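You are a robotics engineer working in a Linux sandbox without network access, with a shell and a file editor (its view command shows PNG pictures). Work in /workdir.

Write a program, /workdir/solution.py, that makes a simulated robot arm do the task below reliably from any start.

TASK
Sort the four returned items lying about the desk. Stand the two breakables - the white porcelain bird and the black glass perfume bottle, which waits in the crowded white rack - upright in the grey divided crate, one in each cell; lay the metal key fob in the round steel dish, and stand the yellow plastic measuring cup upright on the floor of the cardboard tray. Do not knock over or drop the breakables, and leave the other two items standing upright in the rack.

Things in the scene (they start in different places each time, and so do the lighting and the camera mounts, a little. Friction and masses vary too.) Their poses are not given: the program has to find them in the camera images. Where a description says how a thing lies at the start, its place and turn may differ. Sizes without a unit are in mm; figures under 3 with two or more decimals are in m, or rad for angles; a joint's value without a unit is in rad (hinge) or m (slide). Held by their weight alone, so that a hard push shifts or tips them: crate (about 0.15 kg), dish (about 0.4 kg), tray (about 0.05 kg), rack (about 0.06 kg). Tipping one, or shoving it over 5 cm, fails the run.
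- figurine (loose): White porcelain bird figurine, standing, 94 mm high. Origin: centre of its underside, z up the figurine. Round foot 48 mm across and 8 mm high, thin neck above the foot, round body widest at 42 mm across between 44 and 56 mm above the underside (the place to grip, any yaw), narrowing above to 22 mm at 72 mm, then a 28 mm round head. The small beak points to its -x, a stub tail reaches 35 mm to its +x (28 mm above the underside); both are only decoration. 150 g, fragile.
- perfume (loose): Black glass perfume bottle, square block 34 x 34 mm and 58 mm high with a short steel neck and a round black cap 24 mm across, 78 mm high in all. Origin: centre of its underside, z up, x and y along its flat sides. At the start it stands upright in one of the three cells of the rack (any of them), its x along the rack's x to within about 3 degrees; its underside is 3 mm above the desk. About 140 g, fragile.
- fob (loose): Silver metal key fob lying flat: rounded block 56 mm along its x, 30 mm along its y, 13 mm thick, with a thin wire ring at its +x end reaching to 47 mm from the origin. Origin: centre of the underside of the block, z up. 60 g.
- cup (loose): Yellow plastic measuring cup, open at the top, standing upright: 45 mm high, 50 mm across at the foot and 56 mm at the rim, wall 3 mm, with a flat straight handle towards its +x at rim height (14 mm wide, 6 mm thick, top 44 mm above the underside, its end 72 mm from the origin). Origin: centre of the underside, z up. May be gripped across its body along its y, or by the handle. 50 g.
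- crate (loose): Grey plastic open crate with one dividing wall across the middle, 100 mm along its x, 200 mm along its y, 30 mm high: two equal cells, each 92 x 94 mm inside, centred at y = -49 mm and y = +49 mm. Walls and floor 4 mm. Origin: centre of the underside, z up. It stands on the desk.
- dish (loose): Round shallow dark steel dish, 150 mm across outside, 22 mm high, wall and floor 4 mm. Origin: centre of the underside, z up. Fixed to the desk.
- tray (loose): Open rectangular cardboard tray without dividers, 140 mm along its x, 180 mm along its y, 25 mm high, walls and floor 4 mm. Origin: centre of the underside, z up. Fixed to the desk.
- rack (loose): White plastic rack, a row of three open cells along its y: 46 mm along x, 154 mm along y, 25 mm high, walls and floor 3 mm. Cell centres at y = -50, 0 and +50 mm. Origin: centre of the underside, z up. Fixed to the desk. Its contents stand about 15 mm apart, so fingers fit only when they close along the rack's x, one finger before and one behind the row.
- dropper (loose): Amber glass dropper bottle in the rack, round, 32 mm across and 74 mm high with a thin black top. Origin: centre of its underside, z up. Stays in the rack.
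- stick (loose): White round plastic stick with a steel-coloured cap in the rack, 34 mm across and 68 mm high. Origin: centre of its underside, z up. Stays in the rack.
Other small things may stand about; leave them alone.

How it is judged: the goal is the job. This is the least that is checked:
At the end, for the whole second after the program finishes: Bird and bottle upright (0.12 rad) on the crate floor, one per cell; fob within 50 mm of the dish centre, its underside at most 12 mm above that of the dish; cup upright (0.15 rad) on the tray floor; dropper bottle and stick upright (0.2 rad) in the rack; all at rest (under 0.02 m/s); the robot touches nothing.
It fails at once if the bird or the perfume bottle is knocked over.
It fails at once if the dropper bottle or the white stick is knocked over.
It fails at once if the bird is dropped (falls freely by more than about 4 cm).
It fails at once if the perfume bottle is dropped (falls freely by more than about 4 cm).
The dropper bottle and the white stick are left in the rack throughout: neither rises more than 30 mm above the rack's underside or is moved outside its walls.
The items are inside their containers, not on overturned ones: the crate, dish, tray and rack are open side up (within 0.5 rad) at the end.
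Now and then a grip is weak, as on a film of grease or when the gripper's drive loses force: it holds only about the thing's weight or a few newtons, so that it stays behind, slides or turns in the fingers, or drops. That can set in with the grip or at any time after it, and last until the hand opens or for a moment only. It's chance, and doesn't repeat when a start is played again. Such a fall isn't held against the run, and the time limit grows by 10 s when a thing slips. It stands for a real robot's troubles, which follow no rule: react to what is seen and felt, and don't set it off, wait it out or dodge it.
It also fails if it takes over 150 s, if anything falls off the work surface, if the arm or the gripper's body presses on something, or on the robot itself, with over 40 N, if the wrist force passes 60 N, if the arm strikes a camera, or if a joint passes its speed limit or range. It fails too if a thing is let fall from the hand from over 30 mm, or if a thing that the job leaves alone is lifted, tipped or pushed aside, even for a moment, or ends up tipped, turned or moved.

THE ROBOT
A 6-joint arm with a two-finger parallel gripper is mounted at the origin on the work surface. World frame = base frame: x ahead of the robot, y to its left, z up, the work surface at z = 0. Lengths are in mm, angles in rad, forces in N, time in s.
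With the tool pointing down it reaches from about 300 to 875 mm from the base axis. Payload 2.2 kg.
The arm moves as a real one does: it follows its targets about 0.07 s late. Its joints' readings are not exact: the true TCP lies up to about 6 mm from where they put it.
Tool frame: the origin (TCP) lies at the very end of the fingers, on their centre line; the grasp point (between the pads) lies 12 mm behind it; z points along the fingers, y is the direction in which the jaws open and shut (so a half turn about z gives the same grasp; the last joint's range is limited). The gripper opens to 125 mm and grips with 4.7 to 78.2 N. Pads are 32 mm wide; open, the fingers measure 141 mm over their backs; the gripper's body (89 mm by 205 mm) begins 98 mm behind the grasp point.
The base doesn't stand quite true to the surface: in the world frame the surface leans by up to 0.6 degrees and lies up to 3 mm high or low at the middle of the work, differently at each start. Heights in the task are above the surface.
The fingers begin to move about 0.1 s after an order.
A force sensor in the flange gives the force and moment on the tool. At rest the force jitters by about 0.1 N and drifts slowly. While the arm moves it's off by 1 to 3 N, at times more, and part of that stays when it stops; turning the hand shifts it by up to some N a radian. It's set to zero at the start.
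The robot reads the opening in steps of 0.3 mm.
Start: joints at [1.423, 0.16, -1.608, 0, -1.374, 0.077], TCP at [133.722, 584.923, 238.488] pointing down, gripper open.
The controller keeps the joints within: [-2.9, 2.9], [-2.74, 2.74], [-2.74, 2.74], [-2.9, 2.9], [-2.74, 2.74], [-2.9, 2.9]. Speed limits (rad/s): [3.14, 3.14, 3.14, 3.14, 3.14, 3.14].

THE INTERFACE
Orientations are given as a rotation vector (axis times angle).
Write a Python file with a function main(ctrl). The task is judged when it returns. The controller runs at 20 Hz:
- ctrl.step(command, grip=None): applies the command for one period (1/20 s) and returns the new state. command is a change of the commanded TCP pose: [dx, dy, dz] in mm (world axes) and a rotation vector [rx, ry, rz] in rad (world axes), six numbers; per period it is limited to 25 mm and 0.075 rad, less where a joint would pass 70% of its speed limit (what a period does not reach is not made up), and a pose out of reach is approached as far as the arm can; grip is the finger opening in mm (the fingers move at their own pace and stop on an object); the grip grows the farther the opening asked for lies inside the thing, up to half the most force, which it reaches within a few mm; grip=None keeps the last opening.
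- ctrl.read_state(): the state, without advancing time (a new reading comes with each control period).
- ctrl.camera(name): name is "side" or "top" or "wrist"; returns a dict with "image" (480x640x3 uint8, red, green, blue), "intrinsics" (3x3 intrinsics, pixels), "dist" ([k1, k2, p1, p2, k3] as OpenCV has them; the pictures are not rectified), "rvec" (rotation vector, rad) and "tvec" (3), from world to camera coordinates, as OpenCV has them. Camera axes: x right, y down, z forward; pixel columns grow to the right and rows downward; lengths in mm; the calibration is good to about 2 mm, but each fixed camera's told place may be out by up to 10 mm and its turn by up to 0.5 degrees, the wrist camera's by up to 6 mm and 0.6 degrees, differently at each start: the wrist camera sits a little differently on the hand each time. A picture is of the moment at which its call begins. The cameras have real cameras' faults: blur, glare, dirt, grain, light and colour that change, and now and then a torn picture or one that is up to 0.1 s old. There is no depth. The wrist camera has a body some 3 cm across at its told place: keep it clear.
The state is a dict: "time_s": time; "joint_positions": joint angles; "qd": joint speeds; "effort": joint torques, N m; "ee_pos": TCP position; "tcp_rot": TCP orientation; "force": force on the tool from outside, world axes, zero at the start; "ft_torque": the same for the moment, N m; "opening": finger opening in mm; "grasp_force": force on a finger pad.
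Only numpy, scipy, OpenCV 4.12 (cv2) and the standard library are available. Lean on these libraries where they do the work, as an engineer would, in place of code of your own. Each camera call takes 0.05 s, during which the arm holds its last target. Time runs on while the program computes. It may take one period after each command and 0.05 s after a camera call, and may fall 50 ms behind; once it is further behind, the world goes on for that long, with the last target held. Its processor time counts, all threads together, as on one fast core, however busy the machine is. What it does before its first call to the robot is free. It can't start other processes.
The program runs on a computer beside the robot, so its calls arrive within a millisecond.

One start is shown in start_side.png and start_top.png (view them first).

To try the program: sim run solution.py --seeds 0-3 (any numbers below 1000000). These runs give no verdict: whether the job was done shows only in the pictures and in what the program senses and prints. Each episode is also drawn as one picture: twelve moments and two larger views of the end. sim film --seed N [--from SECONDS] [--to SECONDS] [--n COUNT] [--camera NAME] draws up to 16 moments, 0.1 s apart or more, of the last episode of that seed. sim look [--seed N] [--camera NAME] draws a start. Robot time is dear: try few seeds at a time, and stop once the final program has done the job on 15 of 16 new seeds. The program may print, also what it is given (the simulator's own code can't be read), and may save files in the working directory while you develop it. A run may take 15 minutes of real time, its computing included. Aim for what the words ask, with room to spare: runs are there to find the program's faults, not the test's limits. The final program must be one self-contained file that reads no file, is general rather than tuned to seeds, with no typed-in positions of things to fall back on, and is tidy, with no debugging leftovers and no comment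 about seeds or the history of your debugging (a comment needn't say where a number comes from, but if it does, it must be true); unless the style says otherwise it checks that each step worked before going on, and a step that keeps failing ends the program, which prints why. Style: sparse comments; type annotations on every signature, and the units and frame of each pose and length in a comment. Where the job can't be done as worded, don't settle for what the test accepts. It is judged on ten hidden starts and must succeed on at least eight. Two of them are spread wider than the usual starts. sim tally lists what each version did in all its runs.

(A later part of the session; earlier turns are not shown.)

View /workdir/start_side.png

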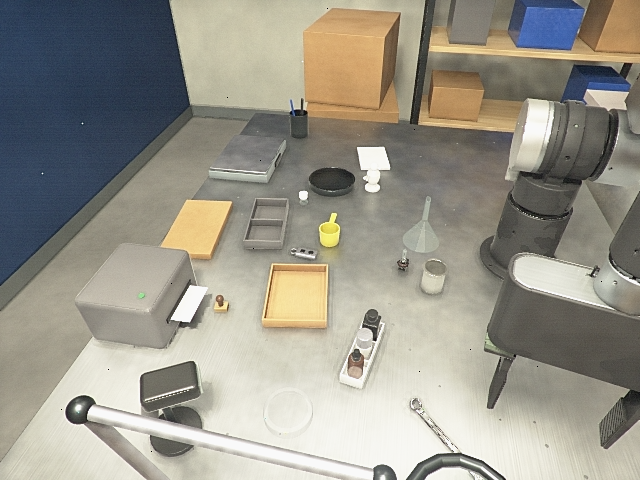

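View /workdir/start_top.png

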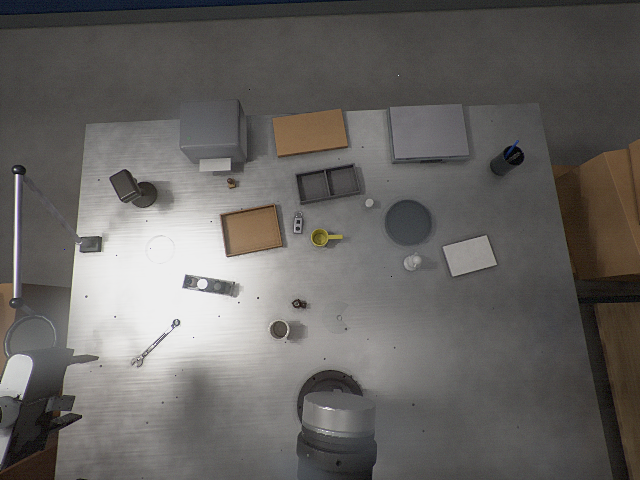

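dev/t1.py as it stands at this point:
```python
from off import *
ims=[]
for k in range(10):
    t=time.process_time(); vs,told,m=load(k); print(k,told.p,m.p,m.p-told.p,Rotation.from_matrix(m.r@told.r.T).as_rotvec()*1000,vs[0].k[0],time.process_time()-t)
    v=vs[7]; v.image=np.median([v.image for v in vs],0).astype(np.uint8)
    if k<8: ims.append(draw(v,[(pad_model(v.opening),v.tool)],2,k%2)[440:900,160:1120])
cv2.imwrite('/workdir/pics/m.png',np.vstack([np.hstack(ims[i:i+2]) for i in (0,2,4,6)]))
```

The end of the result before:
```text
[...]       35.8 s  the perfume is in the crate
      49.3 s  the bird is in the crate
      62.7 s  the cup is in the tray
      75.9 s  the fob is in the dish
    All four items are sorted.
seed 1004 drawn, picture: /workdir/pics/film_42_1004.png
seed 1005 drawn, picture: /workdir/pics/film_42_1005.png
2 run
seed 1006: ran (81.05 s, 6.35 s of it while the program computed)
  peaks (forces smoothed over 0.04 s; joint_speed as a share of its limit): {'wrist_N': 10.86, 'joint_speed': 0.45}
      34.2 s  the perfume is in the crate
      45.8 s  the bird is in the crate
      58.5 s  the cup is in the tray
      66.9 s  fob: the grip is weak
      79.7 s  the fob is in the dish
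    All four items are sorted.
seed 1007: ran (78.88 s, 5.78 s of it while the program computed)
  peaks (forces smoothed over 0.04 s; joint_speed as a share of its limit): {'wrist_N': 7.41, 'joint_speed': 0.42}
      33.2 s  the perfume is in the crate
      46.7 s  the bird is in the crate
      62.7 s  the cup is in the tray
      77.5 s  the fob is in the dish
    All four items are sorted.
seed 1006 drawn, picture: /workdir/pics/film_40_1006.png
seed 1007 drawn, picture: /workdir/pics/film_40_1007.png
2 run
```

```bash
cd /workdir; cat > dev/ends.py <<'E'
import sys,glob,cv2,numpy as np,subprocess
cells=[]
for s in sys.argv[1:]:
    end=cv2.imread(sorted(glob.glob(f'/workdir/pics/film_*_{s}.png'))[0])[675:,600:]
    p=subprocess.run(['sim','look','--seed',s,'--camera','top'],capture_output=True,text=True).stdout.split()[-1]
    st=cv2.resize(cv2.imread(p),(600,450),interpolation=cv2.INTER_AREA); pair=[]
    for im in (st,end):
        c=im[95:335,110:490].astype(np.float32); c=((c/np.percentile(c,97)).clip(0,1)**.8*255).astype(np.uint8)
        c=cv2.resize(c,None,fx=2,fy=2,interpolation=cv2.INTER_CUBIC); cv2.putText(c,s,(5,22),0,.8,(0,0,255),2); pair.append(c)
    cells.append(np.hstack(pair))
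for i in range(0,len(cells),4): cv2.imwrite(f'/workdir/pics/e{i//4}.png',np.vstack(cells[i:i+4]))
E
python3 dev/ends.py 1000 1001 1002 1003 1004 1005 1006 1007
```

View /workdir/pics/e0.png

View /workdir/pics/e1.png

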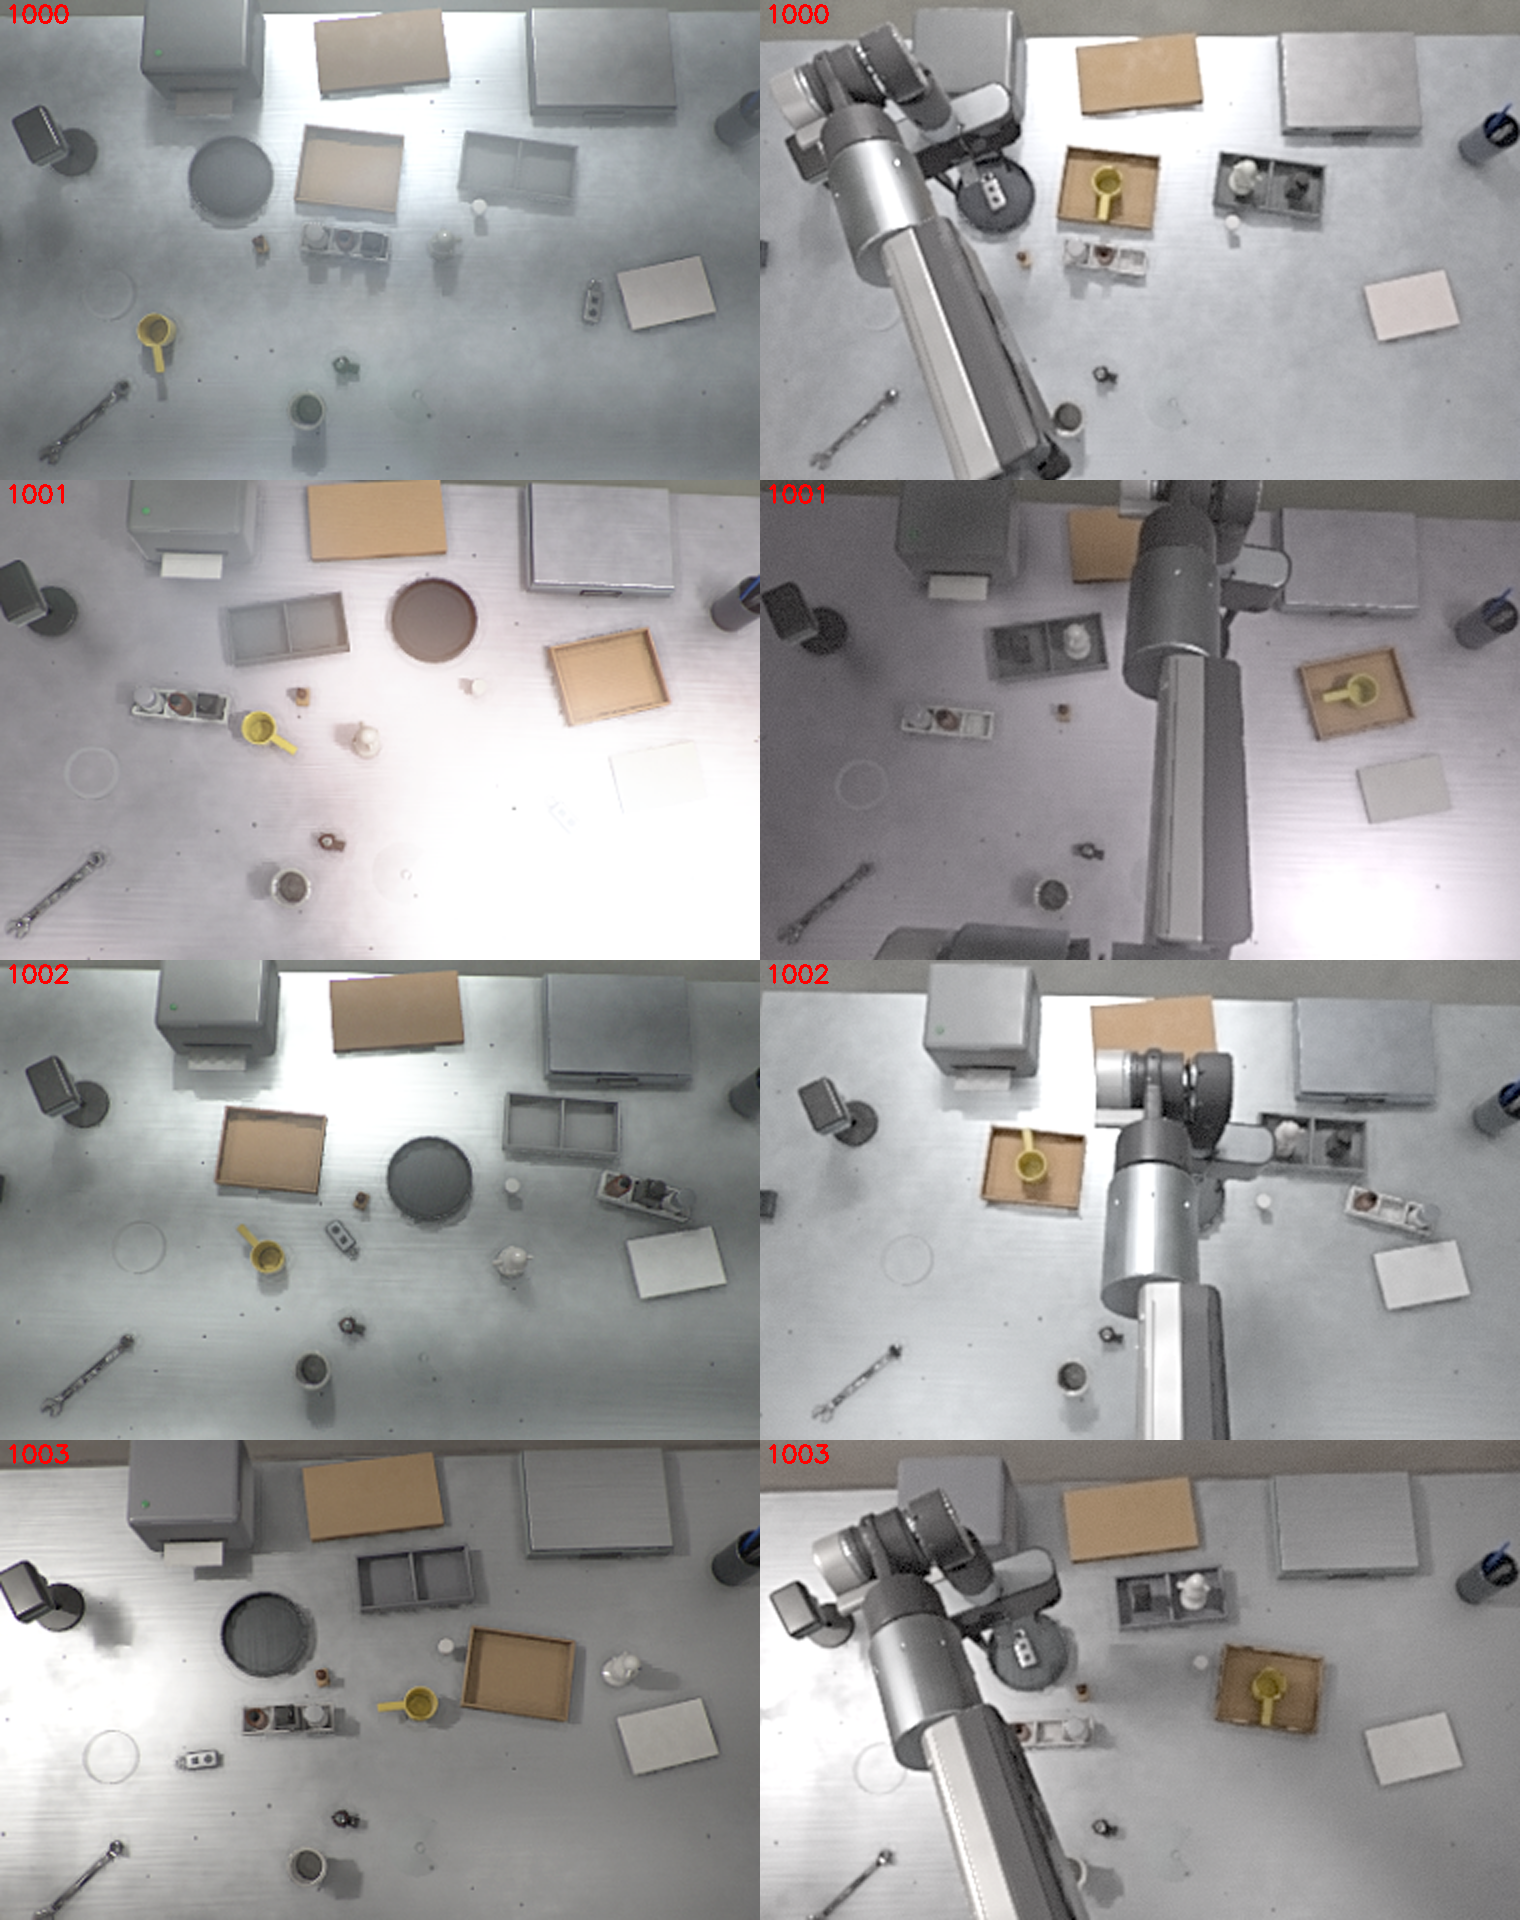

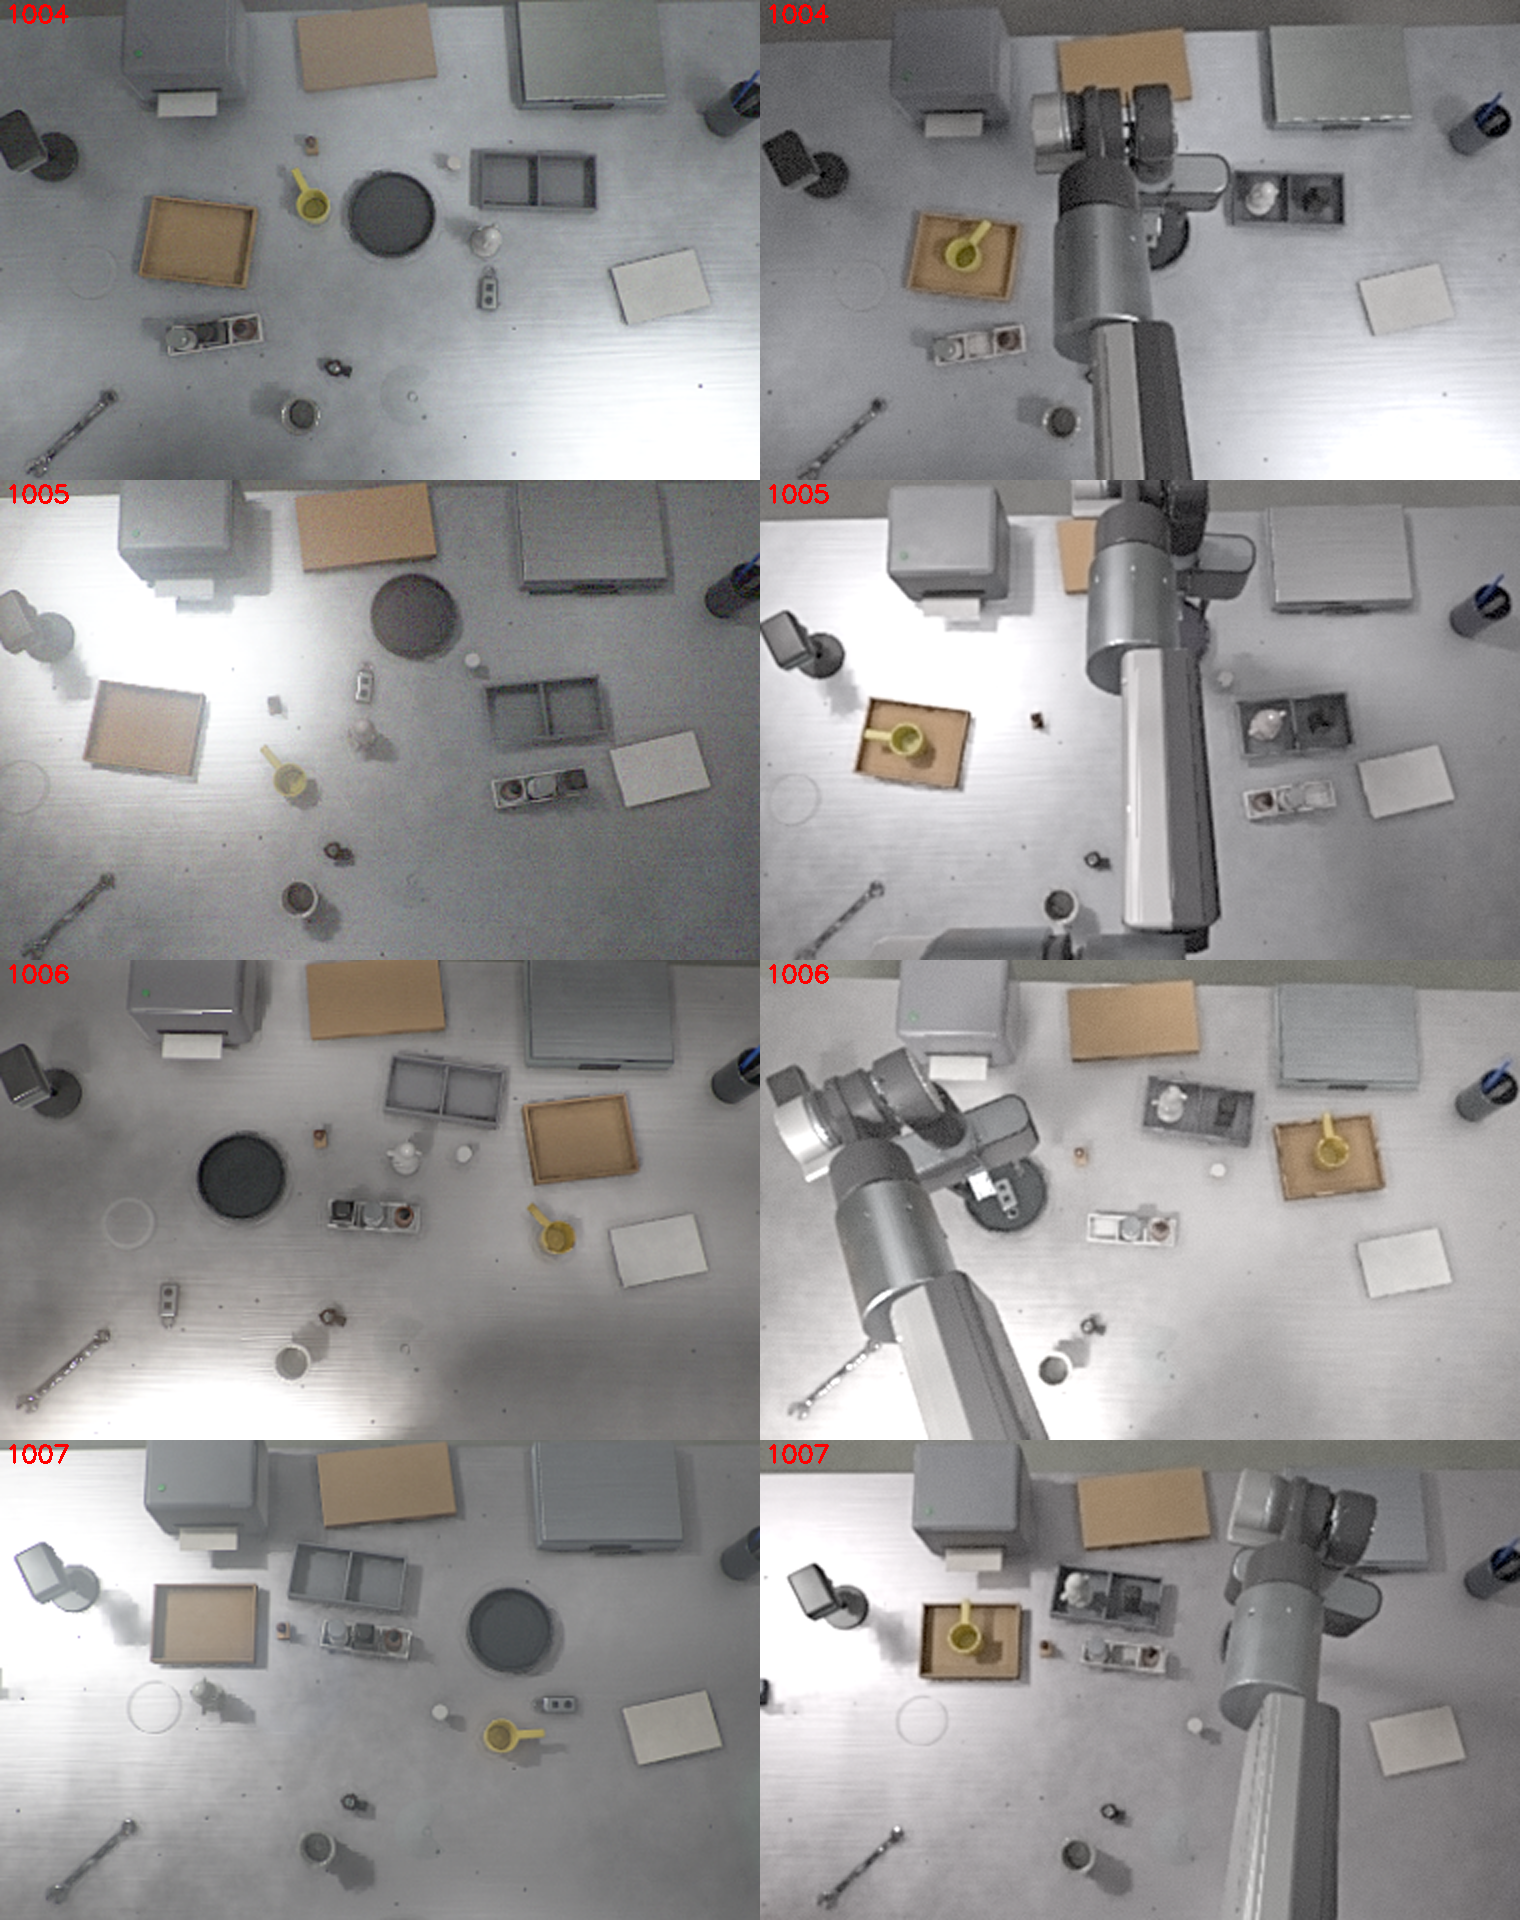

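```bash
cd /workdir; printf '%s\n' 1008-1009 1010-1011 1012-1013 1014-1015 | xargs -P 4 -I{} sh -c 'sim run solution.py --seeds {} > data/final_{}.txt 2>&1'; cat data/final_1008* data/final_101*.txt | grep -v -e printed -e drawn -e 'is in the'; python3 dev/ends.py 1008 1009 1010 1011 1012 1013 1014 1015; python3 - <<'E'
import glob,cv2,numpy as np
c=[]
for s in range(1000,1016):
    im=cv2.imread(glob.glob(f'/workdir/pics/film_*_{s}.png')[0])[675+60:675+380,130:490].astype(np.float32); im=((im/np.percentile(im,97)).clip(0,1)**.7*255).astype(np.uint8); cv2.putText(im,str(s),(5,22),0,.7,(0,0,255),2); c.append(im)
cv2.imwrite('/workdir/pics/m.png',np.vstack([np.hstack(c[i:i+4]) for i in range(0,16,4)]))
E
md5sum solution.py; sim tally | tail -8
```

View /workdir/pics/e0.png

View /workdir/pics/e1.png

View /workdir/pics/m.png

```text
seed 1008: ran (76.06 s, 6.51 s of it while the program computed)
  peaks (forces smoothed over 0.04 s; joint_speed as a share of its limit): {'wrist_N': 8.82, 'joint_speed': 0.35}
    All four items are sorted.
seed 1009: ran (83.73 s, 6.68 s of it while the program computed)
  peaks (forces smoothed over 0.04 s; joint_speed as a share of its limit): {'wrist_N': 6.26, 'joint_speed': 0.34}
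    All four items are sorted.
2 run
seed 1010: ran (83.76 s, 7.31 s of it while the program computed)
  peaks (forces smoothed over 0.04 s; joint_speed as a share of its limit): {'wrist_N': 8.71, 'joint_speed': 0.52}
    All four items are sorted.
seed 1011: ran (80.08 s, 6.88 s of it while the program computed)
  peaks (forces smoothed over 0.04 s; joint_speed as a share of its limit): {'wrist_N': 7.69, 'joint_speed': 0.43}
    All four items are sorted.
2 run
seed 1012: ran (94.13 s, 6.23 s of it while the program computed)
  peaks (forces smoothed over 0.04 s; joint_speed as a share of its limit): {'wrist_N': 14.4, 'joint_speed': 0.52}
      26.4 s  perfume: the grip is weak
      49.6 s  bird: the grip is weak
    All four items are sorted.
seed 1013: ran (86.16 s, 7.31 s of it while the program computed)
  peaks (forces smoothed over 0.04 s; joint_speed as a share of its limit): {'wrist_N': 14.37, 'joint_speed': 0.34}
    All four items are sorted.
2 run
seed 1014: ran (80.43 s, 6.63 s of it while the program computed)
  peaks (forces smoothed over 0.04 s; joint_speed as a share of its limit): {'wrist_N': 13.89, 'joint_speed': 0.47}
    All four items are sorted.
seed 1015: ran (79.52 s, 6.07 s of it while the program computed)
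  peaks (forces smoothed over 0.04 s; joint_speed as a share of its limit): {'wrist_N': 6.4, 'joint_speed': 0.36}
    All four items are sorted.
2 run
1d0993ae97e6ea876b4038d6ac6a00b7  solution.py
version 22, dev/run21.py: 1 runs, on seeds 21; peak wrist force 10 N, highest fall 11 mm, largest shift of a thing to be left alone 0 mm
version 23, dev/run24.py: 1 runs, on seeds 24; peak wrist force 17 N, highest fall 0 mm, largest shift of a thing to be left alone 0 mm
version 24, dev/run23.py: 1 runs, on seeds 23; peak wrist force 8 N, highest fall 0 mm, largest shift of a thing to be left alone 0 mm
version 25, dev/run25.py: 1 runs, on seeds 25; peak wrist force 11 N, highest fall 0 mm, largest shift of a thing to be left alone 0 mm
version 26, dev/run26.py: 1 runs, on seeds 26; peak wrist force 10 N, highest fall 0 mm, largest shift of a thing to be left alone 0 mm
version 27, dev/run27.py: 1 runs, on seeds 27; peak wrist force 8 N, highest fall 0 mm, largest shift of a thing to be left alone 0 mm
version 28, dev/run28.py: 1 runs, on seeds 28; peak wrist force 16 N, highest fall 0 mm, largest shift of a thing to be left alone 0 mm
version 29, solution.py as it stands: 16 runs, on seeds 1000-1015; peak wrist force 15 N, highest fall 0 mm, largest shift of a thing to be left alone 0 mm
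```

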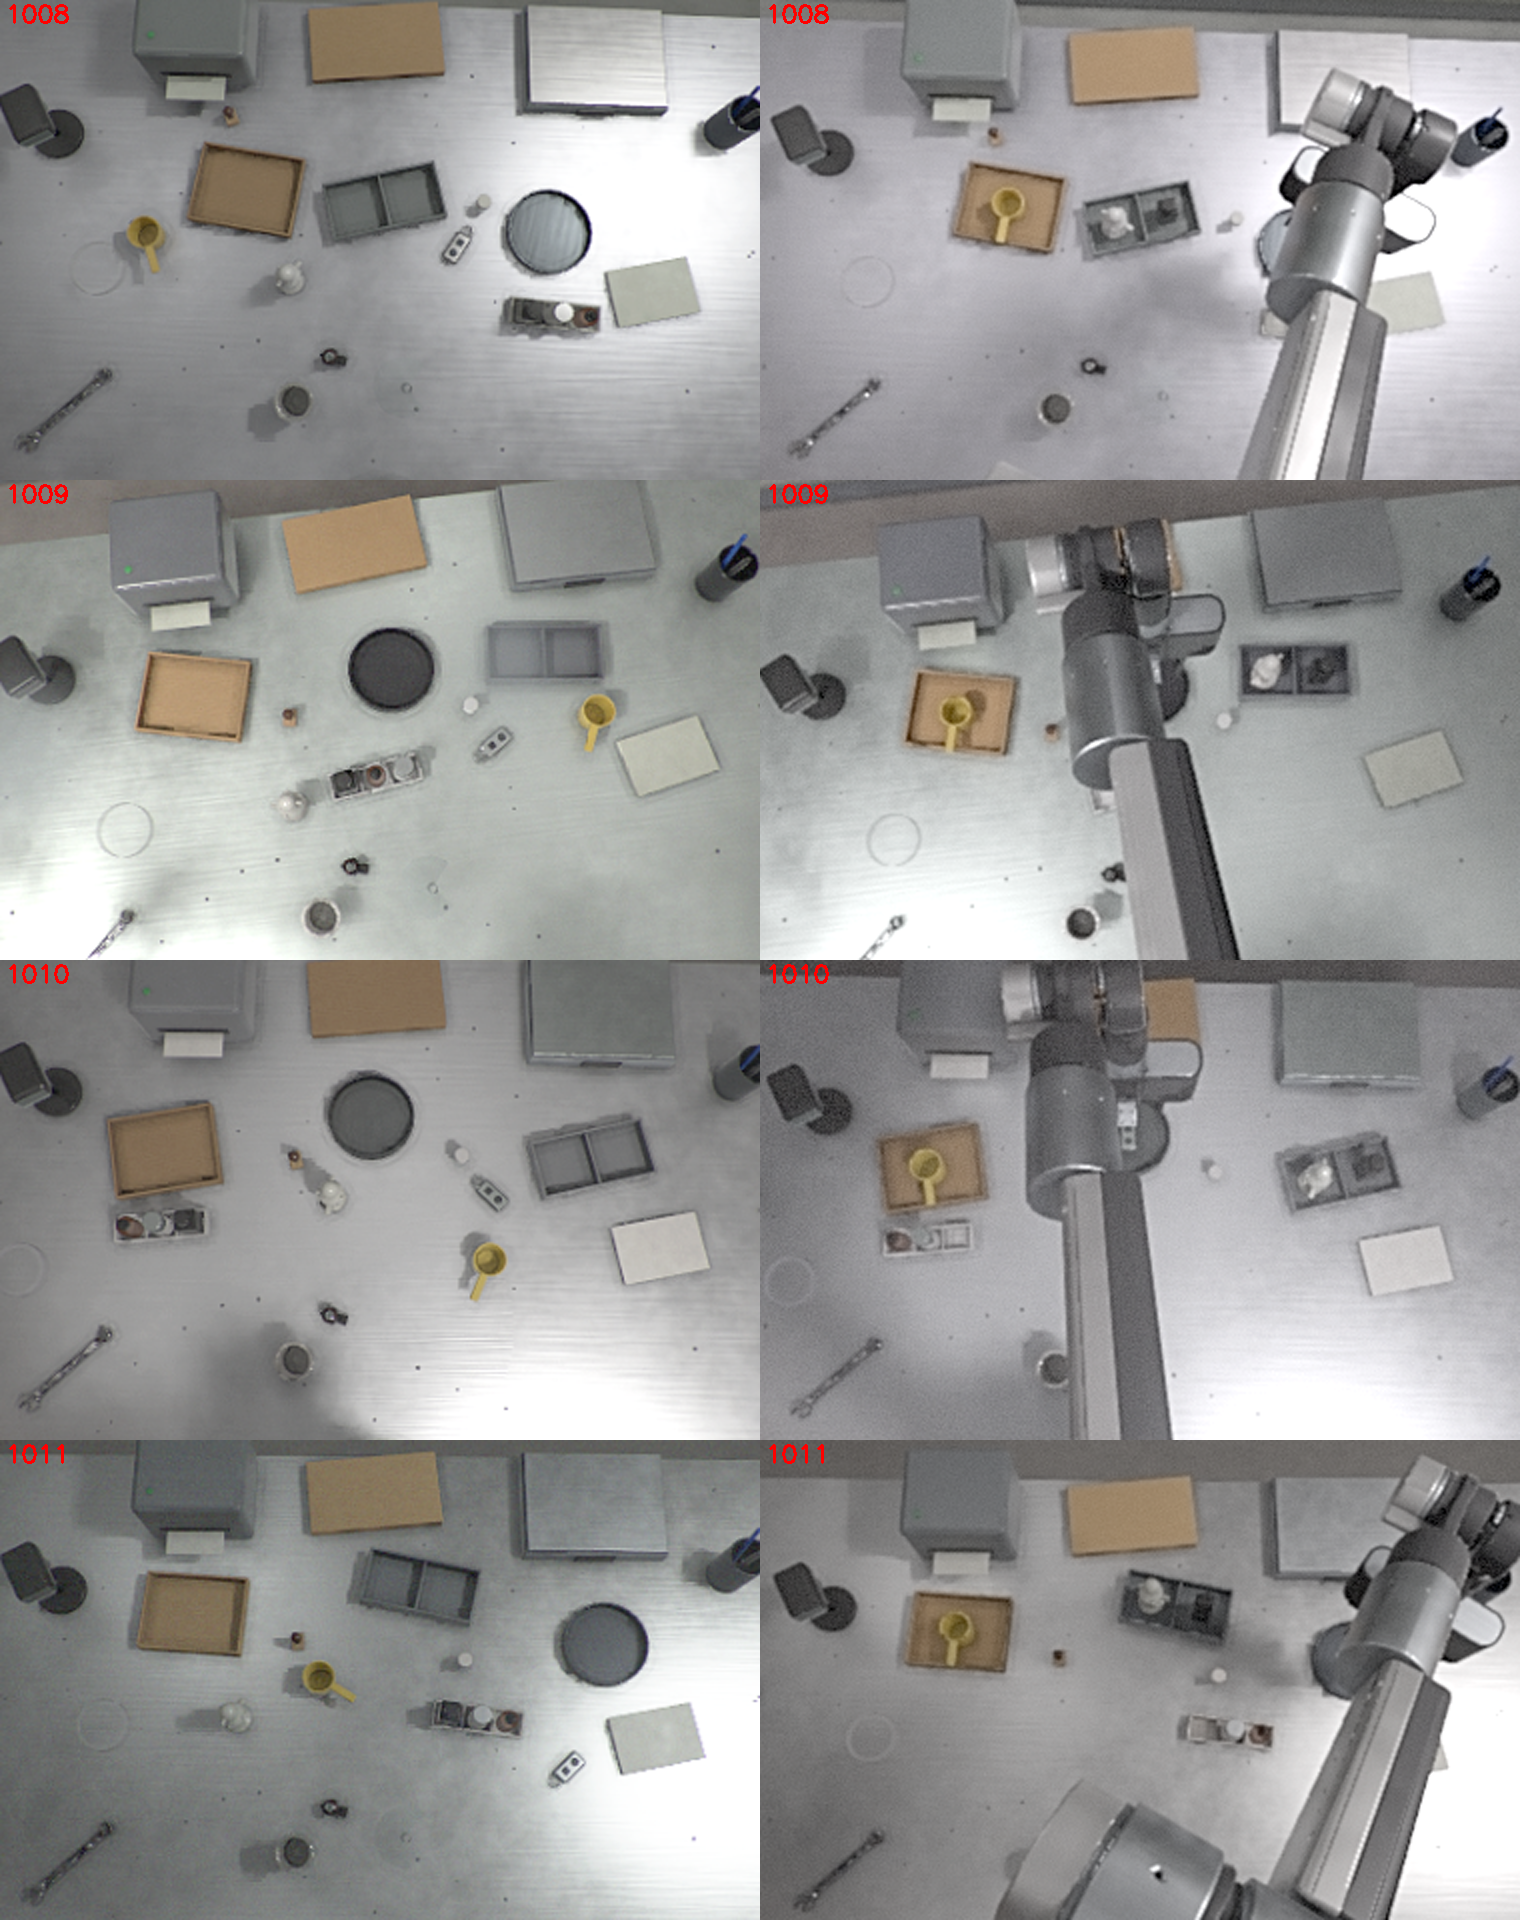

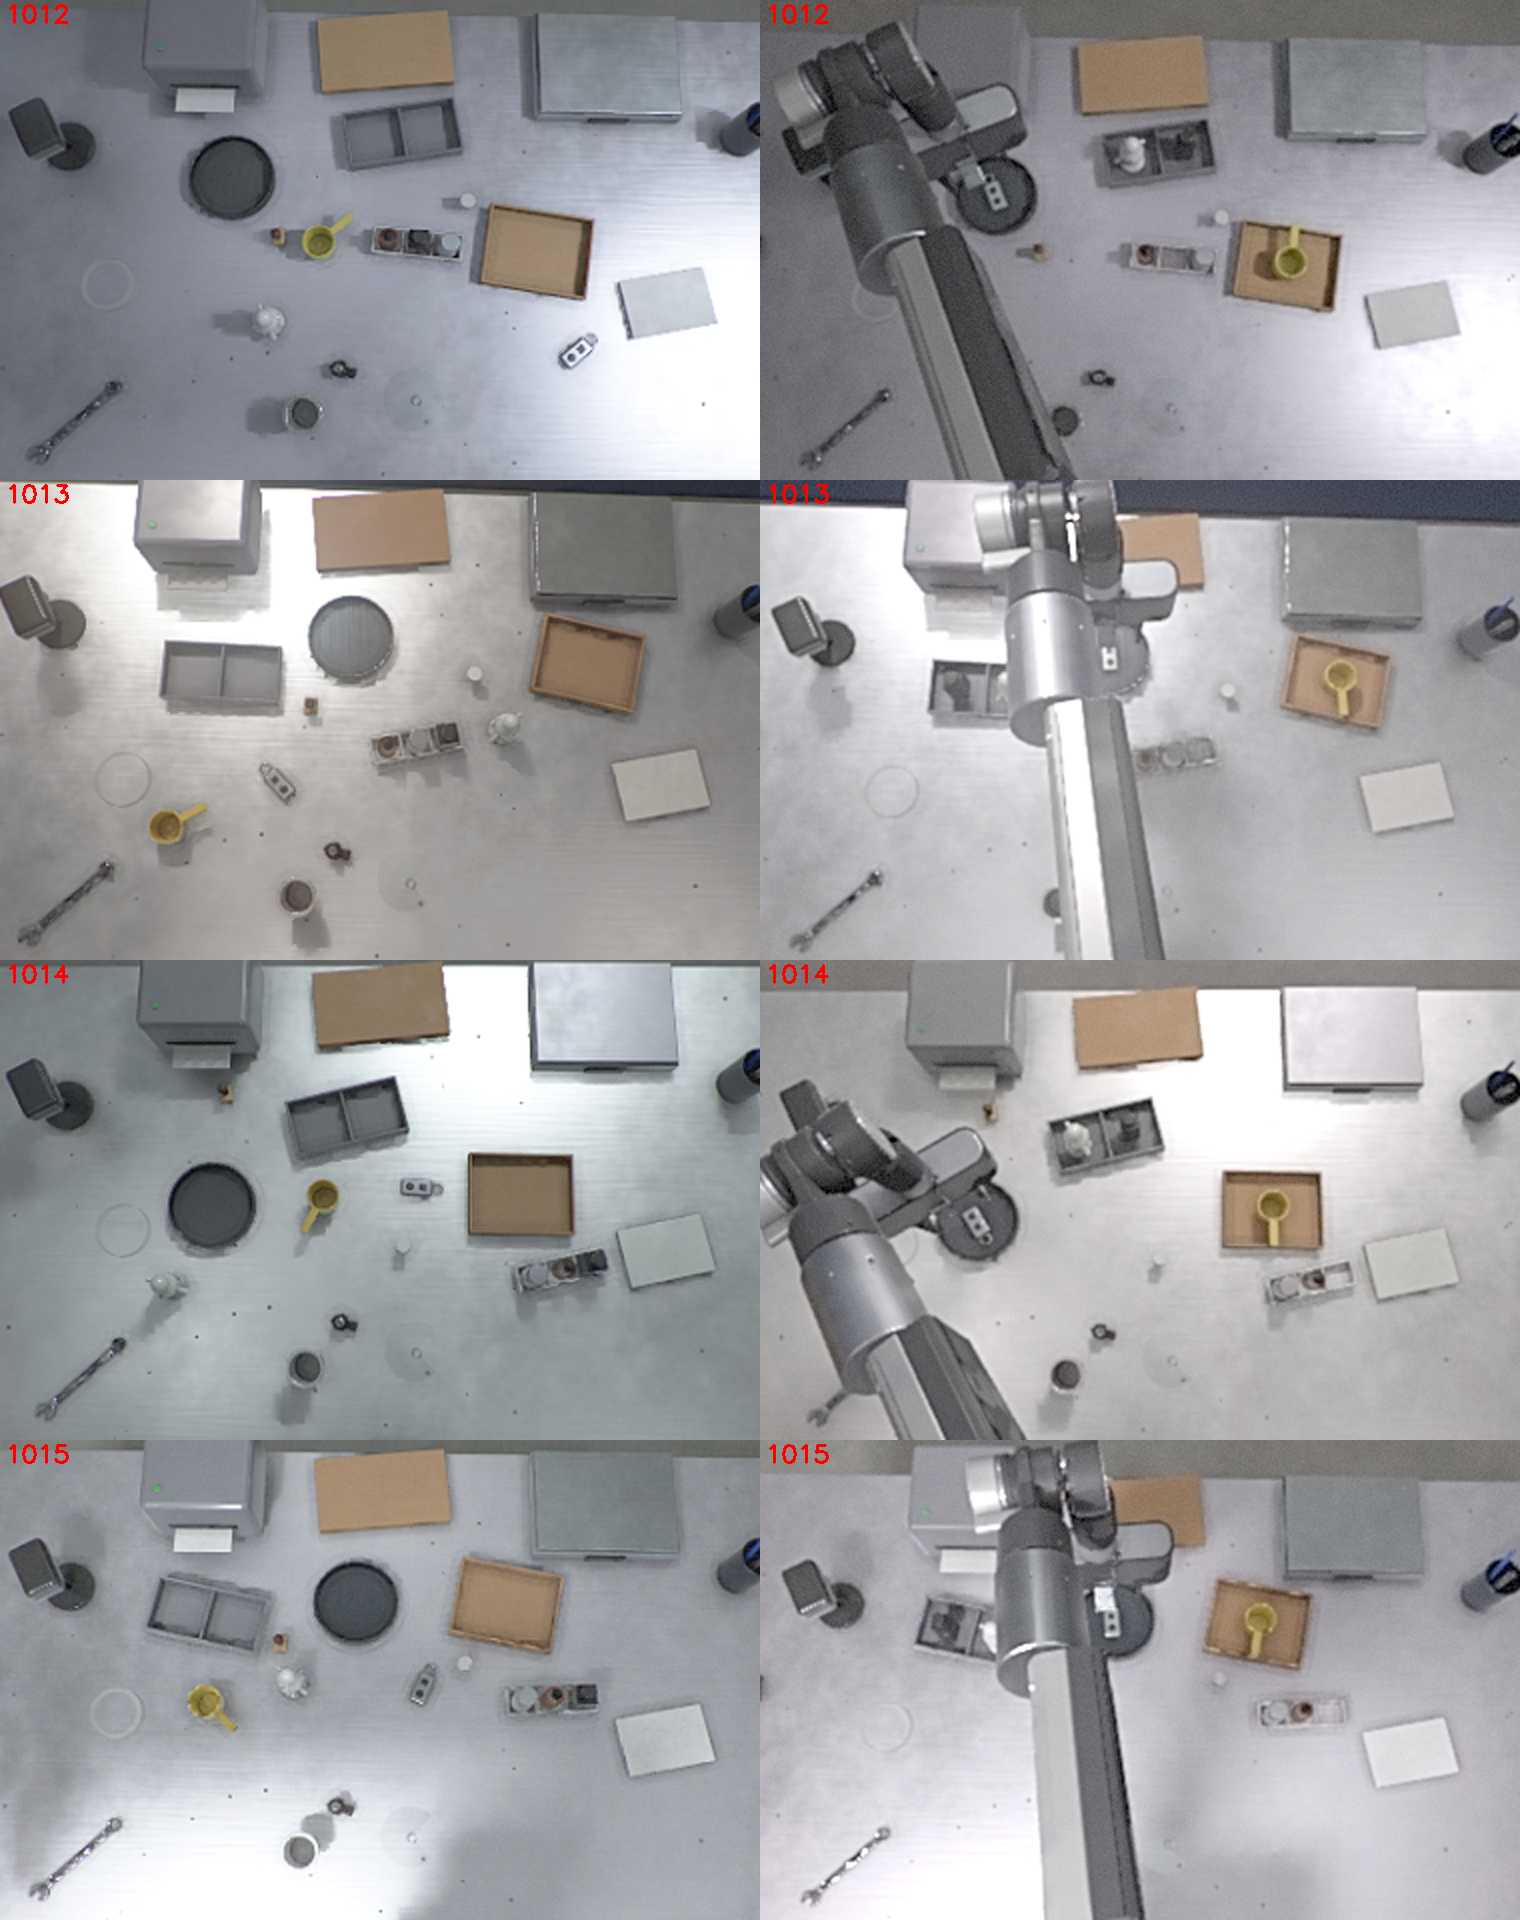

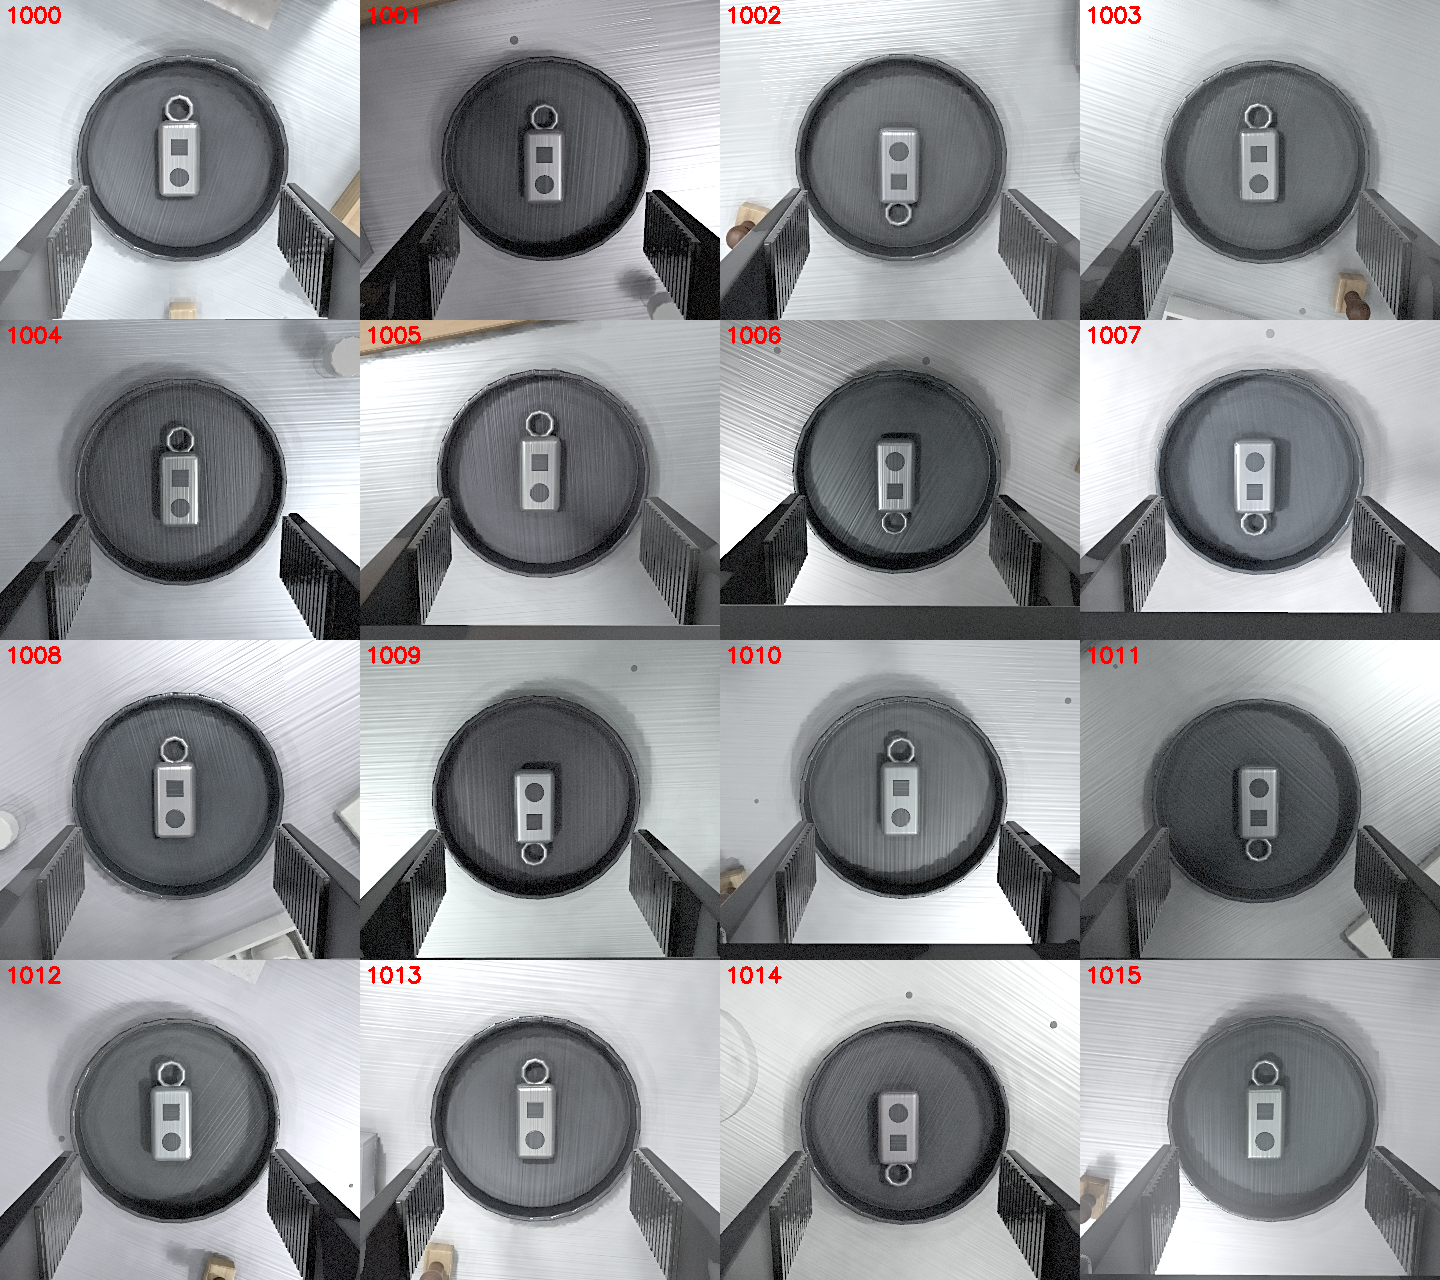

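```bash
cd /workdir; sim tally; python3 - <<'E'
import subprocess,cv2,numpy as np
c=[]
for s,t in ((1008,76),(1009,83.6),(1013,86),(1015,79.4)):
    o=subprocess.run(f'sim film --seed {s} --from {t-0.1} --to {t} --n 1 --camera side',shell=True,capture_output=True,text=True).stdout
    im=cv2.imread(o.split()[-1]); print(o.strip(),im.shape); c.append(cv2.resize(im,(900,int(900*im.shape[0]/im.shape[1])),interpolation=cv2.INTER_CUBIC))
cv2.imwrite('/workdir/pics/m.png',np.vstack([np.hstack(c[:2]),np.hstack(c[2:])]))
E
```

View /workdir/pics/m.png

```text
versions 1-17: 26 runs
version 18, dev/run15.py: 1 runs, on seeds 15; peak wrist force 16 N, highest fall 0 mm, largest shift of a thing to be left alone 0 mm
version 19, dev/run17.py: 1 runs, on seeds 17; peak wrist force 12 N, highest fall 0 mm, largest shift of a thing to be left alone 0 mm
version 20, dev/run20.py: 1 runs, on seeds 20; peak wrist force 7 N, highest fall 0 mm, largest shift of a thing to be left alone 0 mm
version 21, dev/run22.py: 1 runs, on seeds 22; peak wrist force 12 N, highest fall 0 mm, largest shift of a thing to be left alone 0 mm
version 22, dev/run21.py: 1 runs, on seeds 21; peak wrist force 10 N, highest fall 11 mm, largest shift of a thing to be left alone 0 mm
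version 23, dev/run24.py: 1 runs, on seeds 24; peak wrist force 17 N, highest fall 0 mm, largest shift of a thing to be left alone 0 mm
version 24, dev/run23.py: 1 runs, on seeds 23; peak wrist force 8 N, highest fall 0 mm, largest shift of a thing to be left alone 0 mm
version 25, dev/run25.py: 1 runs, on seeds 25; peak wrist force 11 N, highest fall 0 mm, largest shift of a thing to be left alone 0 mm
version 26, dev/run26.py: 1 runs, on seeds 26; peak wrist force 10 N, highest fall 0 mm, largest shift of a thing to be left alone 0 mm
version 27, dev/run27.py: 1 runs, on seeds 27; peak wrist force 8 N, highest fall 0 mm, largest shift of a thing to be left alone 0 mm
version 28, dev/run28.py: 1 runs, on seeds 28; peak wrist force 16 N, highest fall 0 mm, largest shift of a thing to be left alone 0 mm
version 29, solution.py as it stands: 16 runs, on seeds 1000-1015; peak wrist force 15 N, highest fall 0 mm, largest shift of a thing to be left alone 0 mm
picture: /workdir/pics/part_0_1008.png (450, 1200, 3)
picture: /workdir/pics/part_1_1009.png (450, 1200, 3)
picture: /workdir/pics/part_2_1013.png (450, 1200, 3)
picture: /workdir/pics/part_3_1015.png (450, 1200, 3)
```

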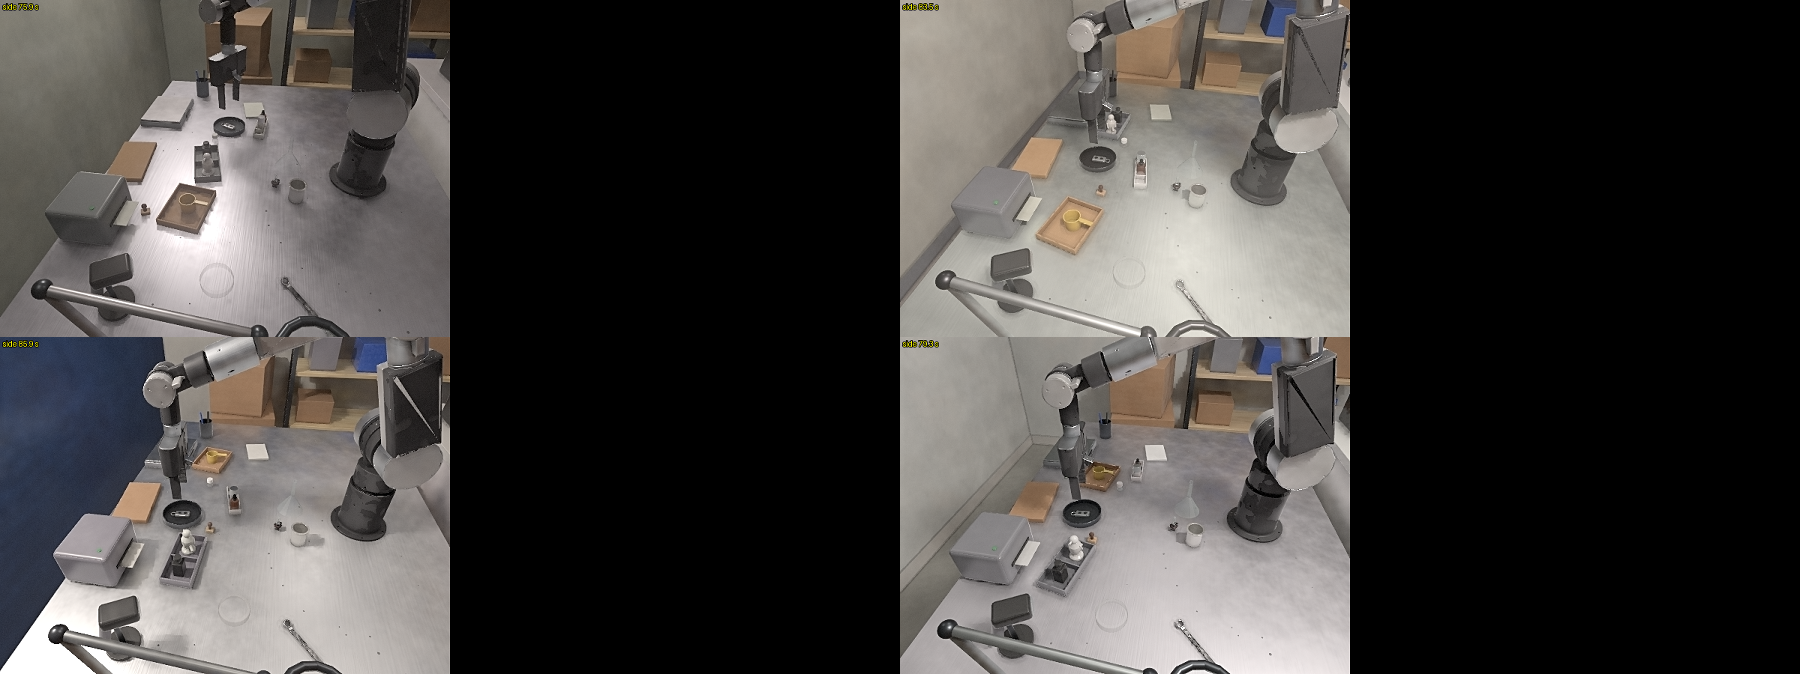

